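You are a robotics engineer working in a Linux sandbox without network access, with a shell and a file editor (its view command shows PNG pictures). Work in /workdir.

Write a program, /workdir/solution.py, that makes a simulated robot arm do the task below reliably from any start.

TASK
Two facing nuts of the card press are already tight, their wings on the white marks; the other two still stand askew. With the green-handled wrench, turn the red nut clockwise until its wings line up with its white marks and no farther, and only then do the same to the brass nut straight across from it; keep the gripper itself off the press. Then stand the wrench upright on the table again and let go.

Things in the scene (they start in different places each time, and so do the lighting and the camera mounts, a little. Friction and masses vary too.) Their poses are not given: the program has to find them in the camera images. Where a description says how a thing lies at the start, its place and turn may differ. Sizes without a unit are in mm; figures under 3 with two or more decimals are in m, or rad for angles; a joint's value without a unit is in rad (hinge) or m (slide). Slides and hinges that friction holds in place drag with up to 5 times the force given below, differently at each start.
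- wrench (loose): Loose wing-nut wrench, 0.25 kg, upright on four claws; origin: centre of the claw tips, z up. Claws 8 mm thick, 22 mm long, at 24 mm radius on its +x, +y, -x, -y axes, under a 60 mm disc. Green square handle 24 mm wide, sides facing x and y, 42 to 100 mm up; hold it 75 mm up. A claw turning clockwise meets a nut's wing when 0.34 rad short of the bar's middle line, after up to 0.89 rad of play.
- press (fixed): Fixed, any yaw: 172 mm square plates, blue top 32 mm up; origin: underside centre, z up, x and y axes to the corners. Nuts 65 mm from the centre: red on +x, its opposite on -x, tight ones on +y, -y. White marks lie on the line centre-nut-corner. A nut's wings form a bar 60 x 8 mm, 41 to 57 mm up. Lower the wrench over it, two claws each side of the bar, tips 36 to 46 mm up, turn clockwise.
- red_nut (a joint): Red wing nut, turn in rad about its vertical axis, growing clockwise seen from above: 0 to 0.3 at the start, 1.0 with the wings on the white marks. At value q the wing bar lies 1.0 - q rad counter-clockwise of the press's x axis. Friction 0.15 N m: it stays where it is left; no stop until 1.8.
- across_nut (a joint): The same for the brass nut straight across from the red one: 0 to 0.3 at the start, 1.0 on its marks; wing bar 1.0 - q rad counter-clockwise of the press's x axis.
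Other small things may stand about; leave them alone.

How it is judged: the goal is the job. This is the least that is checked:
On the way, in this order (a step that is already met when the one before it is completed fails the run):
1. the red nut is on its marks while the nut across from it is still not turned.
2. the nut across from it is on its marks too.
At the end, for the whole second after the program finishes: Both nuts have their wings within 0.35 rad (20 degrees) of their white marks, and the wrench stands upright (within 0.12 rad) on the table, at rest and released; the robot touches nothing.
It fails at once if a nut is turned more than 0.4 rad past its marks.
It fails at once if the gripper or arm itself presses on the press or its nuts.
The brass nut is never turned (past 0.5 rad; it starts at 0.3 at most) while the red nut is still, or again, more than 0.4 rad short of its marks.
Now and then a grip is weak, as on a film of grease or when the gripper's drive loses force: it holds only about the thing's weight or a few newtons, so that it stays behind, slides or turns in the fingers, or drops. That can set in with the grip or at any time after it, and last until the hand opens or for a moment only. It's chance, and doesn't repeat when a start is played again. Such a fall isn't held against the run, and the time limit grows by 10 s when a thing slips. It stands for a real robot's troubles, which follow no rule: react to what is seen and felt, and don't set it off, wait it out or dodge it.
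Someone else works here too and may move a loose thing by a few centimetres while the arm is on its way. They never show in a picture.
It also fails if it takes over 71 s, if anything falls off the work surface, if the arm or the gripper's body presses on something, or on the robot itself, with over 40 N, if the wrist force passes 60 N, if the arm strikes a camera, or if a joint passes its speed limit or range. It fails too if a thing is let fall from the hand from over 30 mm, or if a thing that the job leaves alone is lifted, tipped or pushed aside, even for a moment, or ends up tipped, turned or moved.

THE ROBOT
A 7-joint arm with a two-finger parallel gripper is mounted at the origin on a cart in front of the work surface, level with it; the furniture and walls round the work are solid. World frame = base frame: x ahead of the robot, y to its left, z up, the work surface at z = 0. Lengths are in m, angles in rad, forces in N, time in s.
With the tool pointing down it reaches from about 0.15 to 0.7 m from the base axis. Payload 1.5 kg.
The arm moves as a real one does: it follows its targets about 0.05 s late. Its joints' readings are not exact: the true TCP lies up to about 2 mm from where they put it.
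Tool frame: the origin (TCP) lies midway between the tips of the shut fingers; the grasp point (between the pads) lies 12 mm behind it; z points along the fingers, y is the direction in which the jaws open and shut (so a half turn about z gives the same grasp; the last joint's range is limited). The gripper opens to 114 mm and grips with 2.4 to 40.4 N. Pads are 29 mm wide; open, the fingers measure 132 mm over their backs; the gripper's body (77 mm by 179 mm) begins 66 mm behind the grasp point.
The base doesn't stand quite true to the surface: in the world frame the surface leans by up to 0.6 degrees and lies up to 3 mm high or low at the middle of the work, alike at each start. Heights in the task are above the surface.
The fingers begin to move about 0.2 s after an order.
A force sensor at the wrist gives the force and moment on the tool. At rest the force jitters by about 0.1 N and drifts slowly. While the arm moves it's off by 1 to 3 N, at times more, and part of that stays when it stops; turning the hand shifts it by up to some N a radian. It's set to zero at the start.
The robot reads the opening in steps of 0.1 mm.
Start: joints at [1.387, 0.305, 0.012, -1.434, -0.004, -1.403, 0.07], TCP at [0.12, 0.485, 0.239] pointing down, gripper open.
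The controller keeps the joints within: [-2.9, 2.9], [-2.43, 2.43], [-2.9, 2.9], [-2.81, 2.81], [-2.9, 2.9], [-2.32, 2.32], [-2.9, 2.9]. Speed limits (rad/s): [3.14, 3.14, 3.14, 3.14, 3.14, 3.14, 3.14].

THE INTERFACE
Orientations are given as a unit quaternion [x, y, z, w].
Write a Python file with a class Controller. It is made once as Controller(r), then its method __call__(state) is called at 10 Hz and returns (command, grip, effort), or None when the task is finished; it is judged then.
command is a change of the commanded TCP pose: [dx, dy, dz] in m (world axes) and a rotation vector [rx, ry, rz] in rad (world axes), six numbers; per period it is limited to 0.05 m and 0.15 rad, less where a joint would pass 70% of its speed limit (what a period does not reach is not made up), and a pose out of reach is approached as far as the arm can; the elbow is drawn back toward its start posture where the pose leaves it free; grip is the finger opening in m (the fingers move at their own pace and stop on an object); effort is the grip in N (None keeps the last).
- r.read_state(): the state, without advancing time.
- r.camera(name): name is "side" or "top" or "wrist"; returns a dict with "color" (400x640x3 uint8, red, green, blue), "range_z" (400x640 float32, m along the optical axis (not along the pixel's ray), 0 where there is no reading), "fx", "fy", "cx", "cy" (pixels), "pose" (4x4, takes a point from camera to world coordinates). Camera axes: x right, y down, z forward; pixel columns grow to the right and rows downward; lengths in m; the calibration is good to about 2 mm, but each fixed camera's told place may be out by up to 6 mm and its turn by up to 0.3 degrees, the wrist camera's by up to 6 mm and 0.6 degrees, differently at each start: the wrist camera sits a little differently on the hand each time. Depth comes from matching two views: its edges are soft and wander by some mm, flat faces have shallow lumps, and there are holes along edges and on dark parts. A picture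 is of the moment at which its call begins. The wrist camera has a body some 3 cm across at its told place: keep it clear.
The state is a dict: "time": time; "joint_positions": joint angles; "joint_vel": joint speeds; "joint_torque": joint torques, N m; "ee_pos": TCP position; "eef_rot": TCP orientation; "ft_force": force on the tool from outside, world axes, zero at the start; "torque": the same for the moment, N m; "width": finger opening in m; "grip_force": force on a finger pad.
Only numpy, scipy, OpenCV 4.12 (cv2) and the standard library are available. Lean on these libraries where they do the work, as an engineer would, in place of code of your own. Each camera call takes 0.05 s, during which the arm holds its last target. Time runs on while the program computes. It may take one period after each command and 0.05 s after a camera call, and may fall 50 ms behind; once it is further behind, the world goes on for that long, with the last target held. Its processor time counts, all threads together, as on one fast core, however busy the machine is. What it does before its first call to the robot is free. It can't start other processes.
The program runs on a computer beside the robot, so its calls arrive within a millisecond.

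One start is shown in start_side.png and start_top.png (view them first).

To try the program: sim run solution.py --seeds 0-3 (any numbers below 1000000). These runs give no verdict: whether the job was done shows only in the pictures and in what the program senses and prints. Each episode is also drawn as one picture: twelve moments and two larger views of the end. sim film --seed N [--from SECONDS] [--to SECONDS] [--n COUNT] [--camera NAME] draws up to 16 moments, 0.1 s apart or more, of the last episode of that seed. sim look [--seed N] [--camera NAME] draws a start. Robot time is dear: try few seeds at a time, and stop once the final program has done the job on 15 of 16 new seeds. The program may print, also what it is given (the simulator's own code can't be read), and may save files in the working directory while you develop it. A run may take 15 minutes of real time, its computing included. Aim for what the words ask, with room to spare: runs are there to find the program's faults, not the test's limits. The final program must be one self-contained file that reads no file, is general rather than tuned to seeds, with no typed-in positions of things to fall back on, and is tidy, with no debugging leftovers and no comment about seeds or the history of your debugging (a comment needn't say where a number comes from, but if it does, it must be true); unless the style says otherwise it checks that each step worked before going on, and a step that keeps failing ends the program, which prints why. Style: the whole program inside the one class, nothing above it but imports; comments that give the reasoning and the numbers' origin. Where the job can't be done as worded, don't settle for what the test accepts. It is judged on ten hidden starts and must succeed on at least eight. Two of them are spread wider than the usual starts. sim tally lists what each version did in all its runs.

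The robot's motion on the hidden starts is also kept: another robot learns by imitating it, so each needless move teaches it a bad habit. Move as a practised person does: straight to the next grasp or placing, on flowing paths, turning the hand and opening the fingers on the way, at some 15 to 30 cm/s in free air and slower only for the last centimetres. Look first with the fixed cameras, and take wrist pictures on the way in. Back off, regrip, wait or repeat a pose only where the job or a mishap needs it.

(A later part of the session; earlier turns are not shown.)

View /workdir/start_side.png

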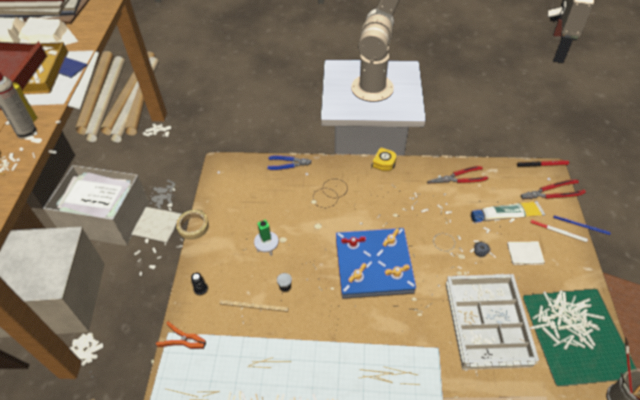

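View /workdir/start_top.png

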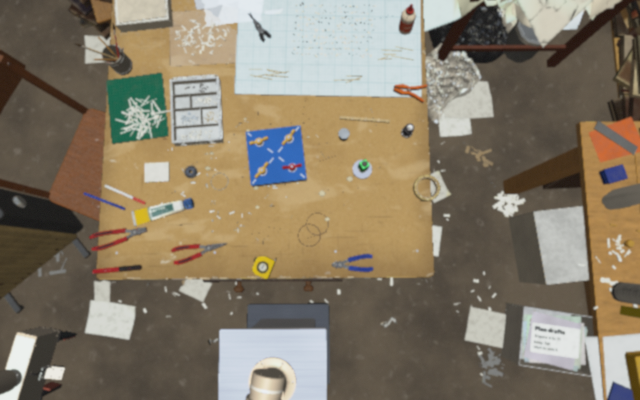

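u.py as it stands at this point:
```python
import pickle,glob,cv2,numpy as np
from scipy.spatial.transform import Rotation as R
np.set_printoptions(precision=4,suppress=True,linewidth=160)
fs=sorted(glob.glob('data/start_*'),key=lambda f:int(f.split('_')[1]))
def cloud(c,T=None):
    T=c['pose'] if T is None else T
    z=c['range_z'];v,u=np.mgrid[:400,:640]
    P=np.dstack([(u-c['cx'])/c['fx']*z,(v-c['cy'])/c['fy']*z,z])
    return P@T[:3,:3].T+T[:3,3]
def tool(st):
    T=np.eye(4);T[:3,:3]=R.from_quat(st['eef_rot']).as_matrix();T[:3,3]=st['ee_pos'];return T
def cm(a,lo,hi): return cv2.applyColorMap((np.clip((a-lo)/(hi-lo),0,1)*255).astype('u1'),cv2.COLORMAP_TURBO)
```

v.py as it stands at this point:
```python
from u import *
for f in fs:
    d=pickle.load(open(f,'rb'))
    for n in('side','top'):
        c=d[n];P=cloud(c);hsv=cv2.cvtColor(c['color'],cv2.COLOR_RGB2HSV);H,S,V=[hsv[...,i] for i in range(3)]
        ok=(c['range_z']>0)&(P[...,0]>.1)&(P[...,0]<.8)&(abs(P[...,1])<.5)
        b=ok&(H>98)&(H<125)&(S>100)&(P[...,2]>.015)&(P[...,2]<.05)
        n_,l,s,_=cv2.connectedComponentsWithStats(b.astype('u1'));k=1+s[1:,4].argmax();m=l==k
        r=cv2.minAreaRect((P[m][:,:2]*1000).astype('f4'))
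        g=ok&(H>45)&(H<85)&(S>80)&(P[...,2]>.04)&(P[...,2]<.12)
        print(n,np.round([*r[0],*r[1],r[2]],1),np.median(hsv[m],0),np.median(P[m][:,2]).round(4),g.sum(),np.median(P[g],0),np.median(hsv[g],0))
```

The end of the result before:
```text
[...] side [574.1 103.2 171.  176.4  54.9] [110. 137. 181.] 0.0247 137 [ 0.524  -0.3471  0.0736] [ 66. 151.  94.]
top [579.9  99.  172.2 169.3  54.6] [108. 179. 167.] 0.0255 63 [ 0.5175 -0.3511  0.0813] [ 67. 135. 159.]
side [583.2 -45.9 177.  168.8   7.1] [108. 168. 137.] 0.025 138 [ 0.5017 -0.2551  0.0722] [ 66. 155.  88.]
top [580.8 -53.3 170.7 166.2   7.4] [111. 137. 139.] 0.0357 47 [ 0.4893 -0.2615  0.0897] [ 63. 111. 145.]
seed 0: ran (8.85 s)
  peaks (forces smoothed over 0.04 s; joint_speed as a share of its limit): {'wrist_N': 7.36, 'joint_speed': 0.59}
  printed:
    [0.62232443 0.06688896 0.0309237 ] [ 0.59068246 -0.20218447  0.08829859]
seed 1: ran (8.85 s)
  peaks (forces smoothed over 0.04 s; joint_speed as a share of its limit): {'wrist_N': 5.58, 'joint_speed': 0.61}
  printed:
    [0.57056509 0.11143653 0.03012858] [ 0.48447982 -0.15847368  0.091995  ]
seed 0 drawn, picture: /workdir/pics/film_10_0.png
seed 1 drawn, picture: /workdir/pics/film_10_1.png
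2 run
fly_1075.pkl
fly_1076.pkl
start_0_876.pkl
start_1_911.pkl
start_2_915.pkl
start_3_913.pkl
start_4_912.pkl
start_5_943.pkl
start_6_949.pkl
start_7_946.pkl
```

```bash
cd /workdir; cat > v.py <<'E'
from u import *
log,pics=pickle.load(open('data/fly_1075.pkl','rb'))
for st,p,q in log:
    print('%.2f'%st['time'],p,(st['ee_pos']-p)*1000,(R.from_quat(st['eef_rot'])*R.from_quat(q).inv()).as_rotvec(),st['ft_force'].round(1),st['torque'].round(2),st['width'].__round__(4))
print(log[-1][0]['joint_positions'])
w=[c for c in pics if c['name']=='wrist'][3:]
for c in w: print(c['st']['time'],(np.linalg.inv(tool(c['st']))@c['pose'])[:3,3])
ims=[c['color'][:,:,::-1] for c in w]
ims+=[ims[0]*0]*(12-len(ims))
cv2.imwrite('a.png',np.vstack([np.hstack(ims[i:i+3]) for i in range(0,12,3)]))
E
python v.py
```

View /workdir/a.png

View /workdir/pics/film_10_0.png

```text
0.25 [0.1187 0.4834 0.2364] [-0.5784  1.4848  0.7389] [ 0.0013 -0.0001  0.0019] [-0.3  0.2 -0.1] [0.02 0.04 0.  ] 0.1142
0.35 [0.122  0.4786 0.2359] [-3.5341  3.768   1.6602] [ 0.0017 -0.0015  0.0097] [-0.2  0.8  0.5] [-0.02 -0.01  0.01] 0.1142
0.45 [0.1274 0.4708 0.2351] [-3.174   4.9244  2.1212] [ 0.0014 -0.0039  0.0132] [0.2 0.1 0.6] [-0.02 -0.   -0.01] 0.114
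0.55 [0.1347 0.4602 0.2341] [-2.6093  5.8722  2.428 ] [ 0.0017 -0.0045  0.0114] [-0.2  0.8 -1.1] [0.03 0.   0.01] 0.114
0.70 [0.1438 0.447  0.2328] [-0.8482  7.7626  2.618 ] [ 0.0058 -0.0047  0.006 ] [-1.3  2.4  0.3] [0.22 0.09 0.01] 0.114
0.80 [0.1545 0.4314 0.2313] [-5.1741  6.7985  2.5827] [-0.0035 -0.0021  0.0166] [-0.9  0.4 -0.7] [-0.    0.01 -0.  ] 0.114
0.90 [0.1668 0.4136 0.2296] [-3.9857  9.2279  2.9906] [ 0.0021 -0.005   0.0162] [-0.6 -0.6 -0.3] [ 0.   -0.02  0.  ] 0.114
1.00 [0.1804 0.3938 0.2277] [-4.9708 10.0031  3.1134] [ 0.0015 -0.0046  0.0185] [-0.   0.4 -0.8] [0.01 0.03 0.01] 0.114
1.10 [0.1953 0.3721 0.2256] [-5.3951 11.0558  3.2941] [ 0.0019 -0.005   0.0203] [ 0.1  0.1 -0.4] [ 0.01 -0.01 -0.  ] 0.114
1.25 [0.2114 0.3488 0.2233] [-5.4523 13.6418  3.3871] [ 0.0073 -0.0043  0.0136] [-1.3  2.8  1. ] [ 0.24  0.14 -0.  ] 0.114
1.35 [0.2284 0.3241 0.2209] [-8.8098 13.004   3.116 ] [-0.0003  0.0002  0.0244] [-1.3  1.7 -2.2] [0.04 0.07 0.02] 0.114
1.45 [0.2463 0.2981 0.2184] [-5.3734 13.0016  3.5045] [ 0.0035 -0.0048  0.0174] [ 0.6 -1.5  0. ] [-0.02 -0.06  0.01] 0.114
1.55 [0.2649 0.2711 0.2158] [-7.5961 14.1104  3.4619] [ 0.0016 -0.0029  0.0222] [-0.2  1.   0.1] [-0.01 -0.01 -0.01] 0.114
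1.65 [0.2841 0.2431 0.2131] [-8.0342 15.6033  3.5654] [ 0.002  -0.0043  0.0272] [0.5 0.8 1.2] [-0.02 -0.03  0.02] 0.114
1.80 [0.3038 0.2146 0.2103] [-11.3632  17.8783   3.4722] [0.0034 0.0022 0.0337] [-2.5  2.6 -0.6] [ 0.06  0.07 -0.  ] 0.114
1.90 [0.3238 0.1855 0.2075] [-8.1378 16.2963  4.9271] [ 0.0061 -0.0055  0.019 ] [0.4 0.  0.3] [ 0.06  0.07 -0.02] 0.114
2.00 [0.344  0.1562 0.2047] [-8.6562 12.1849  3.8692] [ 0.0023 -0.0032  0.0117] [ 0.6 -0.9 -0. ] [-0.07 -0.03 -0.06] 0.114
2.10 [0.3643 0.1267 0.2018] [-11.6259  14.6      3.1679] [0.0018 0.0026 0.0265] [-0.5  0.4  0.6] [0.03 0.04 0.  ] 0.114
2.20 [0.3845 0.0974 0.199 ] [-10.9614  16.778    3.1851] [ 0.003  -0.0005  0.0318] [-1.2 -0.7  0.2] [ 0.   -0.    0.01] 0.114
2.35 [0.4045 0.0683 0.1962] [-12.0411  18.2851   3.0518] [0.0051 0.0033 0.0334] [-0.   1.2  0. ] [-0.03  0.01 -0.01] 0.114
2.45 [0.4242 0.0397 0.1934] [-9.4722 17.6211  3.4574] [ 0.0039 -0.003   0.0231] [-0.1  1.  -0.2] [-0.02  0.01 -0.  ] 0.114
2.55 [0.4434 0.0118 0.1907] [-8.5913 15.3092  3.4526] [ 0.0031 -0.0046  0.0229] [ 0.1 -0.1  0.1] [ 0.  0. -0.] 0.114
2.65 [ 0.462  -0.0152  0.1881] [-8.0302 16.038   3.4572] [ 0.0027 -0.0053  0.021 ] [ 0.7 -0.3  0.2] [-0.02 -0.    0.01] 0.114
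2.75 [ 0.4799 -0.0412  0.1856] [-7.5454 15.3556  3.6467] [ 0.0015 -0.0058  0.0199] [ 1.3  0.9 -1.4] [-0.04 -0.01  0.01] 0.114
2.90 [ 0.4969 -0.0659  0.1832] [-9.0342 15.8495  3.8227] [ 0.0046 -0.      0.0215] [1.  0.1 0.7] [ 0.04 -0.04  0.01] 0.114
3.00 [ 0.5129 -0.0892  0.1809] [-7.9206 15.1633  3.9637] [ 0.002  -0.0004  0.0224] [-0.9 -2.7  1.1] [-0.08  0.02 -0.01] 0.114
3.10 [ 0.5278 -0.1109  0.1788] [-6.6729 10.621   3.7649] [-0.0012 -0.0042  0.0197] [ 1.  -0.3  0.7] [-0.15  0.01 -0.01] 0.114
3.20 [ 0.5415 -0.1307  0.1769] [-5.7373 10.7244  3.6919] [ 0.0006 -0.0046  0.0153] [-0.1 -0.8 -0.3] [-0.01  0.    0.01] 0.114
3.30 [ 0.5537 -0.1485  0.1752] [-5.0656  9.4802  3.6493] [-0.0001 -0.0046  0.0134] [ 0.3 -1.1 -0.3] [-0.05  0.    0.  ] 0.114
3.45 [ 0.5645 -0.1641  0.1737] [-5.1887 12.7793  3.8814] [0.005  0.0004 0.0108] [0.5 1.4 1.3] [ 0.13 -0.07  0.  ] 0.114
3.55 [ 0.5736 -0.1773  0.1724] [-3.2628 11.6739  3.5739] [ 0.0028 -0.0015  0.0112] [ 0.5 -1.2 -0.8] [-0.05  0.   -0.01] 0.114
3.65 [ 0.5809 -0.1879  0.1714] [-2.8151  6.7072  3.1901] [ 0.0007 -0.0031  0.0026] [-0.6 -1.1 -1. ] [-0.07  0.02 -0.  ] 0.114
3.75 [ 0.5862 -0.1957  0.1706] [-1.8029  5.4993  3.179 ] [ 0.0011 -0.0031 -0.0006] [ 0.2 -0.2 -0.4] [-0.    0.   -0.01] 0.114
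3.85 [ 0.5895 -0.2005  0.1702] [-0.0502  3.3064  2.8937] [-0.0015 -0.004  -0.0015] [ 0.9 -0.9  0.1] [-0.07 -0.02  0.  ] 0.114
4.00 [ 0.5907 -0.2022  0.17  ] [-0.1757  2.6998  2.5028] [-0.0002  0.0018 -0.0023] [-0.1  0.  -0.1] [-0.02  0.    0.  ] 0.114
4.10 [ 0.5907 -0.2022  0.1653] [2.8095 1.9531 5.9101] [-0.0028 -0.0036 -0.0012] [ 0.6 -0.6  0.3] [-0.02 -0.02 -0.  ] 0.114
4.20 [ 0.5907 -0.2022  0.1542] [5.4981 0.9154 9.9233] [-0.0065 -0.0113 -0.0005] [ 1.6 -1.3  1.3] [-0.03 -0.06 -0.  ] 0.114
4.30 [ 0.5907 -0.2022  0.1408] [2.7613 2.0332 9.5054] [-0.0031 -0.0022 -0.0005] [ 0.6 -0.7  0.3] [-0.02 -0.01  0.02] 0.107
4.40 [ 0.5907 -0.2022  0.1297] [2.5554 2.1515 7.5851] [-0.0028 -0.0011 -0.0004] [-0.2 -0.  -0.2] [-0.02 -0.03  0.  ] 0.0963
4.50 [ 0.5907 -0.2022  0.125 ] [3.1437 1.9201 3.7123] [-0.0037 -0.0029 -0.0003] [ 0.5 -0.4 -0.7] [-0.02 -0.04  0.01] 0.085
4.60 [ 0.5907 -0.2022  0.125 ] [3.2075 1.6641 0.9981] [-0.0041 -0.0024 -0.0003] [ 0.5 -0.1 -0.1] [-0.01 -0.01  0.  ] 0.074
4.70 [ 0.5907 -0.2022  0.125 ] [ 2.8403  0.9396 -0.4674] [-0.0042 -0.0002 -0.0013] [ 0.2 -0.6  0.1] [-0.03 -0.03 -0.01] 0.0705
4.85 [ 0.5907 -0.2022  0.125 ] [ 2.2625  0.2315 -1.0926] [-0.0038  0.0012 -0.0027] [ 0.5 -0.6 -0.3] [-0.04 -0.   -0.  ] 0.07
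4.95 [ 0.5907 -0.2022  0.125 ] [ 2.1205  0.2066 -0.1198] [-0.0038  0.0004 -0.0028] [ 0.5 -0.2 -0.2] [-0.03 -0.02 -0.  ] 0.07
5.05 [ 0.5907 -0.2022  0.125 ] [2.1333 0.1837 0.8159] [-0.004  -0.0009 -0.0028] [ 0.4 -0.5 -0.1] [-0.02 -0.03 -0.01] 0.07
5.20 [ 0.5907 -0.2022  0.125 ] [2.1276 0.2344 1.6196] [-0.0041 -0.0019 -0.0028] [ 0.2 -0.7 -0.2] [0. 0. 0.] 0.07
5.30 [ 0.5911 -0.1988  0.1252] [ 1.4357 -2.6768  1.6879] [-0.0041 -0.002  -0.008 ] [ 0.6 -0.5 -0.3] [-0.02 -0.02 -0.01] 0.07
5.40 [ 0.5922 -0.1891  0.1257] [-0.4606 -9.6151  1.7519] [-0.0072 -0.0007 -0.0172] [-0.8 -1.6 -0.9] [-0.18  0.06 -0.02] 0.07
5.50 [ 0.594  -0.1742  0.1266] [  0.28   -10.2312   1.604 ] [-0.0044 -0.0027 -0.0218] [-0.4 -1.5  0.2] [-0.05 -0.01 -0.  ] 0.07
5.60 [ 0.5962 -0.155   0.1276] [  0.5923 -10.5217   1.5637] [-0.0039 -0.0028 -0.0226] [ 0.2 -0.4  0.6] [-0.04 -0.01 -0.  ] 0.07
5.75 [ 0.5989 -0.1324  0.1289] [  0.6045 -10.3112   1.3621] [-0.0069 -0.0009 -0.0178] [ 0.2 -2.8  0.6] [-0.21  0.02  0.01] 0.07
5.85 [ 0.6018 -0.1075  0.1303] [ -0.3932 -15.8013   1.9277] [-0.0103 -0.001  -0.0233] [ 0.2 -2.8 -0. ] [-0.2   0.02 -0.01] 0.07
5.95 [ 0.6049 -0.0811  0.1318] [  0.8957 -10.3606   1.4414] [-0.0026 -0.0031 -0.0199] [2.1 0.  1.1] [ 0.04 -0.02  0.  ] 0.07
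6.05 [ 0.6081 -0.0542  0.1332] [ 2.0074 -8.852   1.4866] [-0.0025 -0.0063 -0.0167] [ 0.7 -0.4  0.2] [-0.05 -0.03  0.  ] 0.07
6.15 [ 0.6112 -0.0278  0.1347] [ 0.9362 -9.0303  0.9294] [-0.0026 -0.0045 -0.0169] [-0.1  0.   0.9] [-0.01 -0.05 -0.  ] 0.07
6.30 [ 0.6141 -0.0029  0.1361] [ -2.1718 -13.3554   0.5127] [-0.0049  0.0027 -0.0258] [-0.6 -0.2 -0. ] [ 0.1   0.01 -0.01] 0.07
6.40 [0.6168 0.0197 0.1374] [ -0.3404 -15.9247   2.9341] [-0.0053 -0.0049 -0.0353] [-0.   0.  -1.5] [ 0.07 -0.02 -0.01] 0.07
6.50 [0.619  0.0389 0.1384] [ 1.1904 -1.7823  4.3625] [ 0.0061 -0.0092 -0.0146] [-2.   3.  -0.6] [0.34 0.04 0.01] 0.07
6.60 [0.6208 0.0538 0.1393] [ 1.3996 -2.5151  4.1053] [-0.0008 -0.0085 -0.0057] [-0.1 -1.1 -0.2] [-0.05 -0.   -0.01] 0.07
6.70 [0.6219 0.0635 0.1398] [ 1.6615 -0.9318  3.2907] [-0.0003 -0.0071 -0.0043] [1.6 0.4 0.5] [ 0.06 -0.01 -0.01] 0.07
6.85 [0.6223 0.0669 0.14  ] [ 1.5648 -1.0571  2.4791] [-0.0034 -0.0038 -0.0029] [ 0.6 -0.5  0.1] [-0.04 -0.02 -0.  ] 0.07
6.95 [0.6223 0.0669 0.14  ] [ 2.526  -1.7814  2.2179] [-0.0029 -0.005  -0.0048] [ 0.2 -0.1  0.2] [-0.01 -0.03  0.  ] 0.07
7.05 [0.6223 0.0669 0.14  ] [ 2.4972 -2.4062  2.1458] [-0.0037 -0.0045 -0.0057] [ 0.3 -0.8  0. ] [-0.06 -0.02 -0.01] 0.07
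7.20 [0.6223 0.0669 0.14  ] [ 2.4582 -0.9772  2.0729] [-0.0025 -0.0045 -0.0045] [0.3 0.1 0. ] [-0.   -0.01 -0.01] 0.0577
7.30 [0.6223 0.0669 0.14  ] [ 2.3807 -0.4814  2.0669] [-0.0025 -0.0044 -0.0038] [ 0.5 -0.2 -0.2] [-0.01 -0.02 -0.01] 0.0466
7.40 [0.6223 0.0669 0.14  ] [ 2.3616 -0.0497  2.0493] [-0.0024 -0.0043 -0.0032] [ 0.4 -0.2  0.1] [-0.02 -0.   -0.01] 0.0354
7.55 [0.6223 0.0669 0.14  ] [2.3613 0.3397 2.0238] [-0.0024 -0.0043 -0.0026] [ 0.6 -0.1 -0.1] [-0.01 -0.02 -0.  ] 0.0247
[ 0.1271  0.6404  0.0628 -1.1765 -0.0419 -1.322  -0.3098]
1.65 [ 0.0711 -0.0129 -0.1647]
2.2 [ 0.0711 -0.0129 -0.1647]
2.75 [ 0.0711 -0.0129 -0.1647]
3.3 [ 0.0711 -0.0129 -0.1647]
3.85 [ 0.0711 -0.0129 -0.1647]
4.7 [ 0.0711 -0.0129 -0.1647]
5.05 [ 0.0711 -0.0129 -0.1647]
5.6 [ 0.0711 -0.0129 -0.1647]
6.15 [ 0.0711 -0.0129 -0.1647]
6.7 [ 0.0711 -0.0128 -0.1647]
7.05 [ 0.0711 -0.0129 -0.1647]
7.4 [ 0.0711 -0.0129 -0.1647]
```

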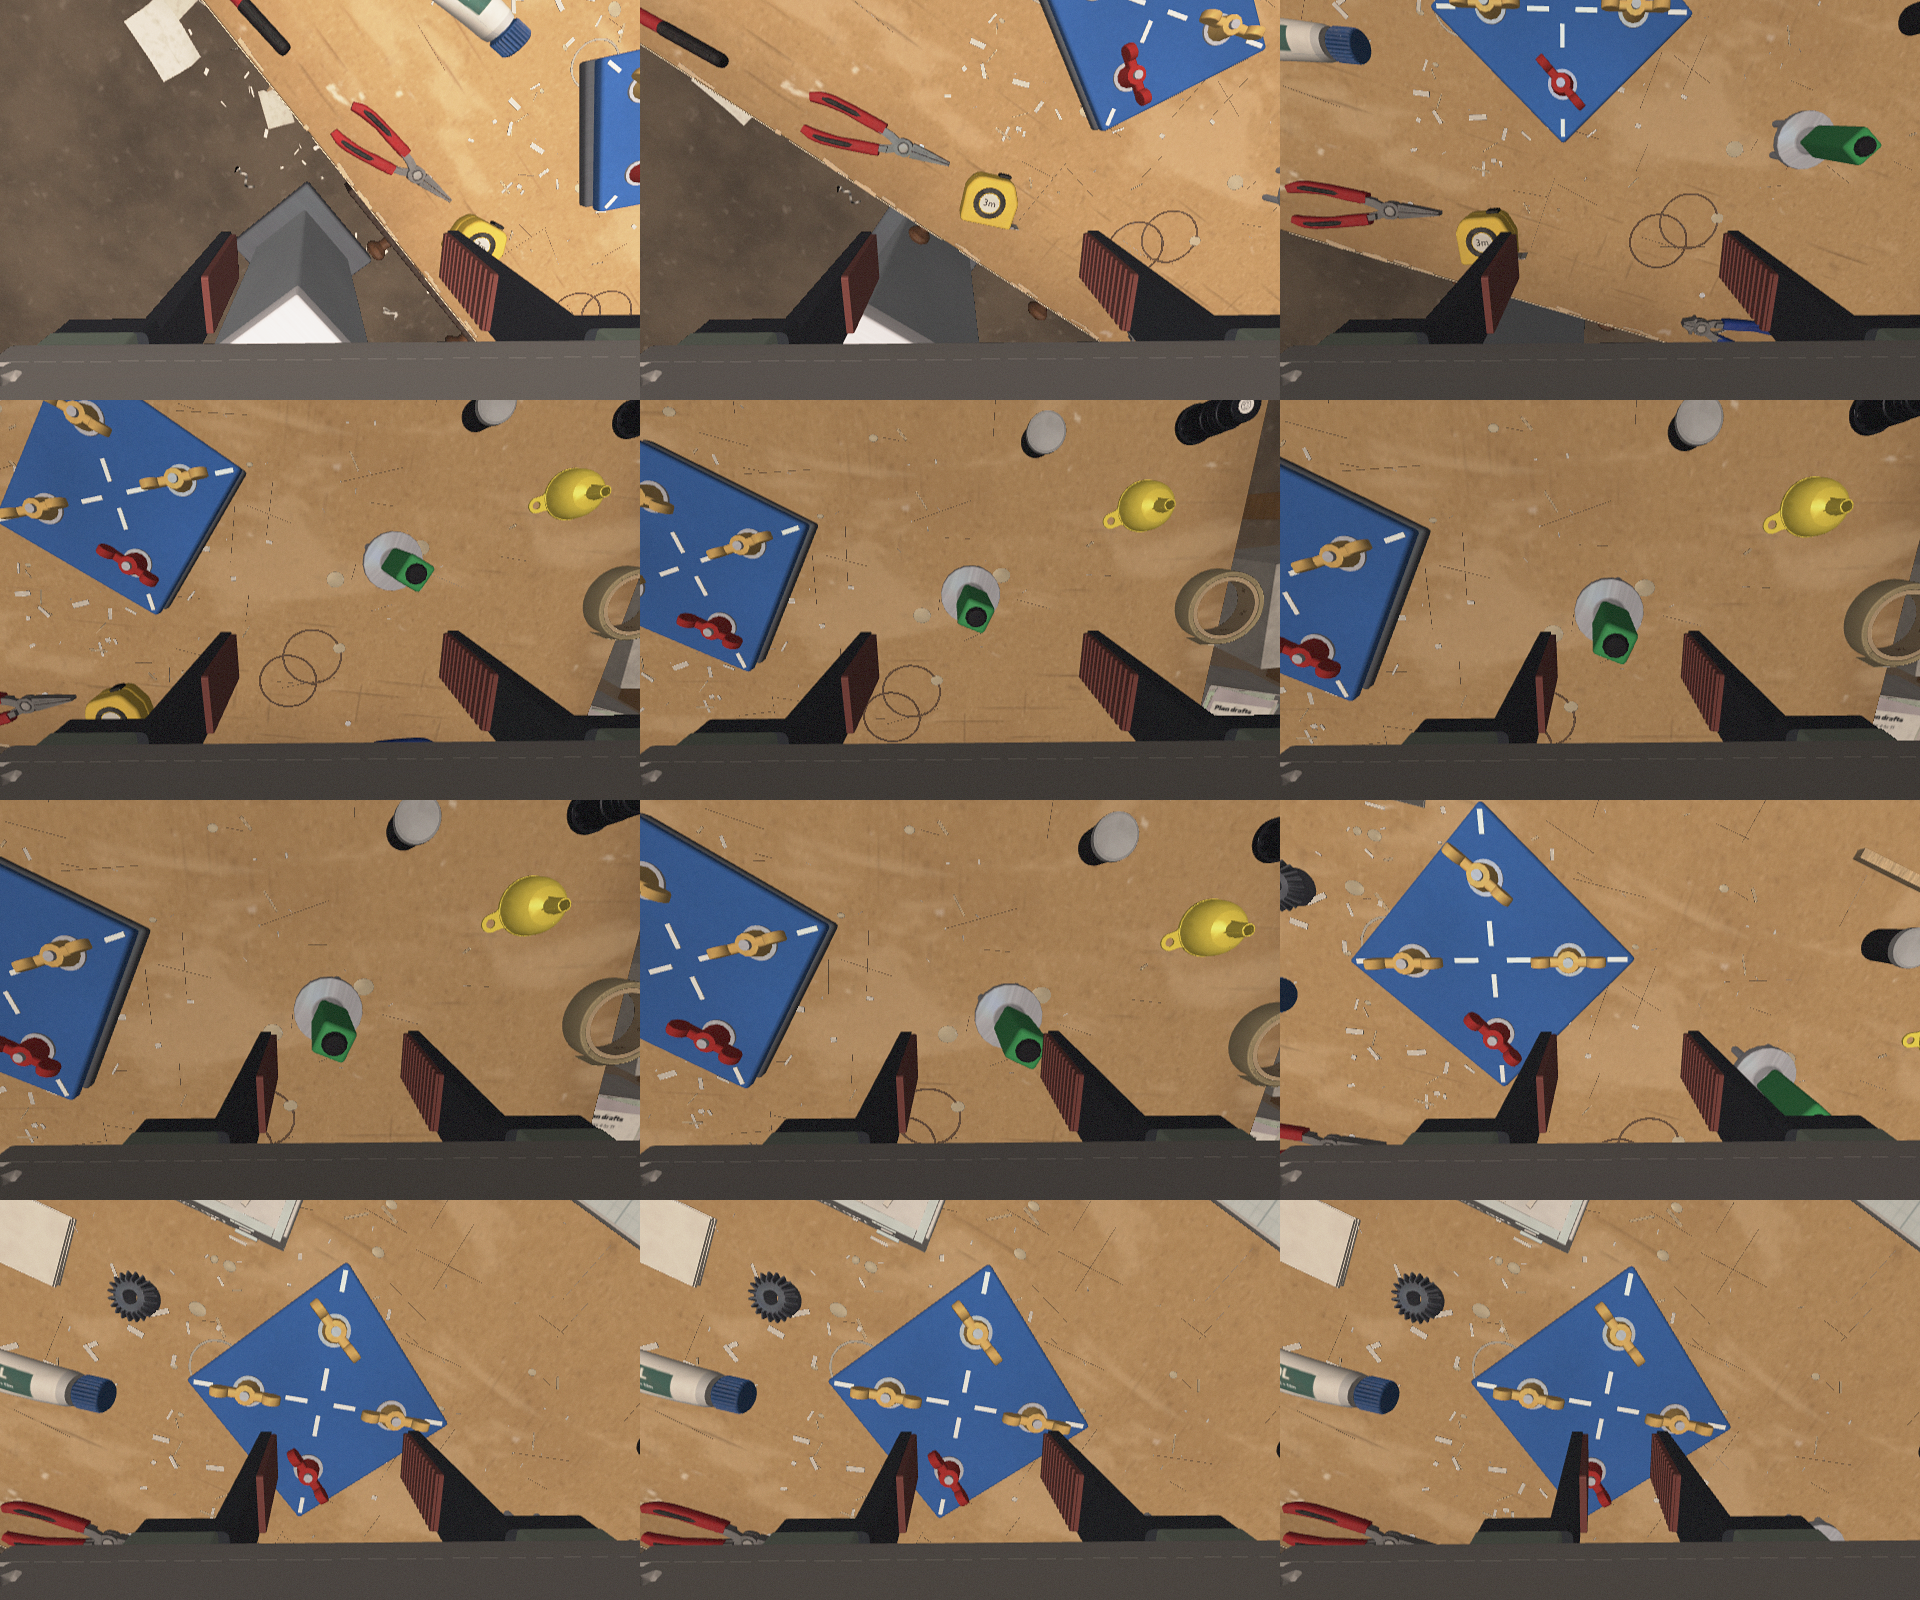

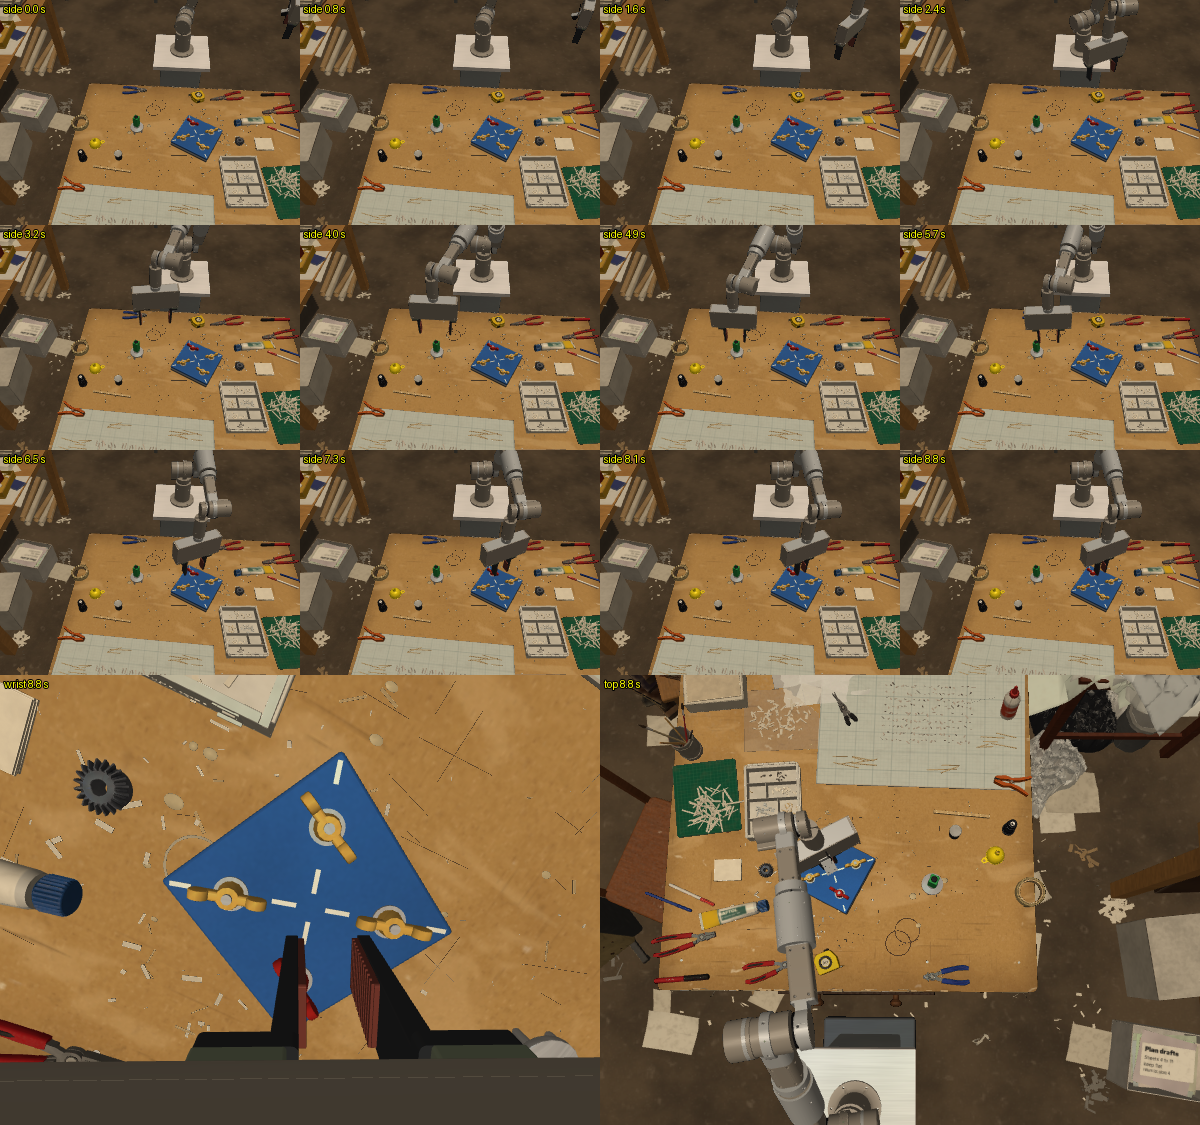

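```bash
cd /workdir; cat > v.py <<'E'
from u import *
log,pics=pickle.load(open('data/fly_1075.pkl','rb'))
w=[c for c in pics if c['name']=='wrist'][3:]
o=[]
for k,(x,y) in((2,(480,90)),(5,(270,160)),(8,(130,90))):
    c=w[k];P=cloud(c);h=cm(P[...,2],-.01,.11);h[c['range_z']==0]=0
    o.append(np.hstack([cv2.resize(a[y:y+110,x:x+150],None,fx=5,fy=5,interpolation=0) for a in(c['color'][:,:,::-1],h)]))
cv2.imwrite('a.png',np.vstack(o))
ims=[]
for k in(2,3,5):
    c=w[k];P=cloud(c);hsv=cv2.cvtColor(c['color'],cv2.COLOR_RGB2HSV)
    g=(hsv[...,0]>45)&(hsv[...,0]<85)&(hsv[...,1]>80)&(P[...,2]>.04)&(P[...,2]<.11)
    t=P[g&(P[...,2]>.09)];c0=np.median(t,0)
    d=P-[c0[0],c0[1],0];m=(np.hypot(d[...,0],d[...,1])<.045)&(c['range_z']>0)
    im=np.full((720,1080,3),90,'u1');p=d[m];col=c['color'][m][:,::-1]
    for (a,b,off) in((p[:,1],p[:,2],0),(p[:,1],p[:,0]+.05,540)):
        for dx in(0,1):
          for dy in (0,1): im[np.clip(660-(b*6000).astype(int)+dy,0,719),np.clip((a*6000).astype(int)+270+off+dx,0,1079)]=col
    ims.append(cv2.resize(im,None,fx=.8,fy=.8))
    rr=np.hypot(p[:,0],p[:,1]);S=hsv[m][:,1]
    print('table',np.median(p[rr>.04,2]),'disc',np.percentile(p[(S<50)&(rr>.018)&(rr<.027),2],[10,50,90]),'cap',np.median(p[rr<.006,2]),np.median(hsv[m][(rr>.018)&(rr<.027)],0))
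cv2.imwrite('b.png',np.vstack(ims))
E
python v.py
```

View /workdir/a.png

View /workdir/b.png

```text
table -0.0024732676352669514 disc [0.0173 0.0282 0.0304] cap 0.0965939312443822 [ 15.  15. 166.]
table 0.23589608338244145 disc [0.0319 0.271  0.292 ] cap 0.09872237294043605 [18. 34. 63.]
table 0.20048985753484427 disc [0.2168 0.2328 0.2388] cap 0.10170754471571977 [15. 35. 62.]
```

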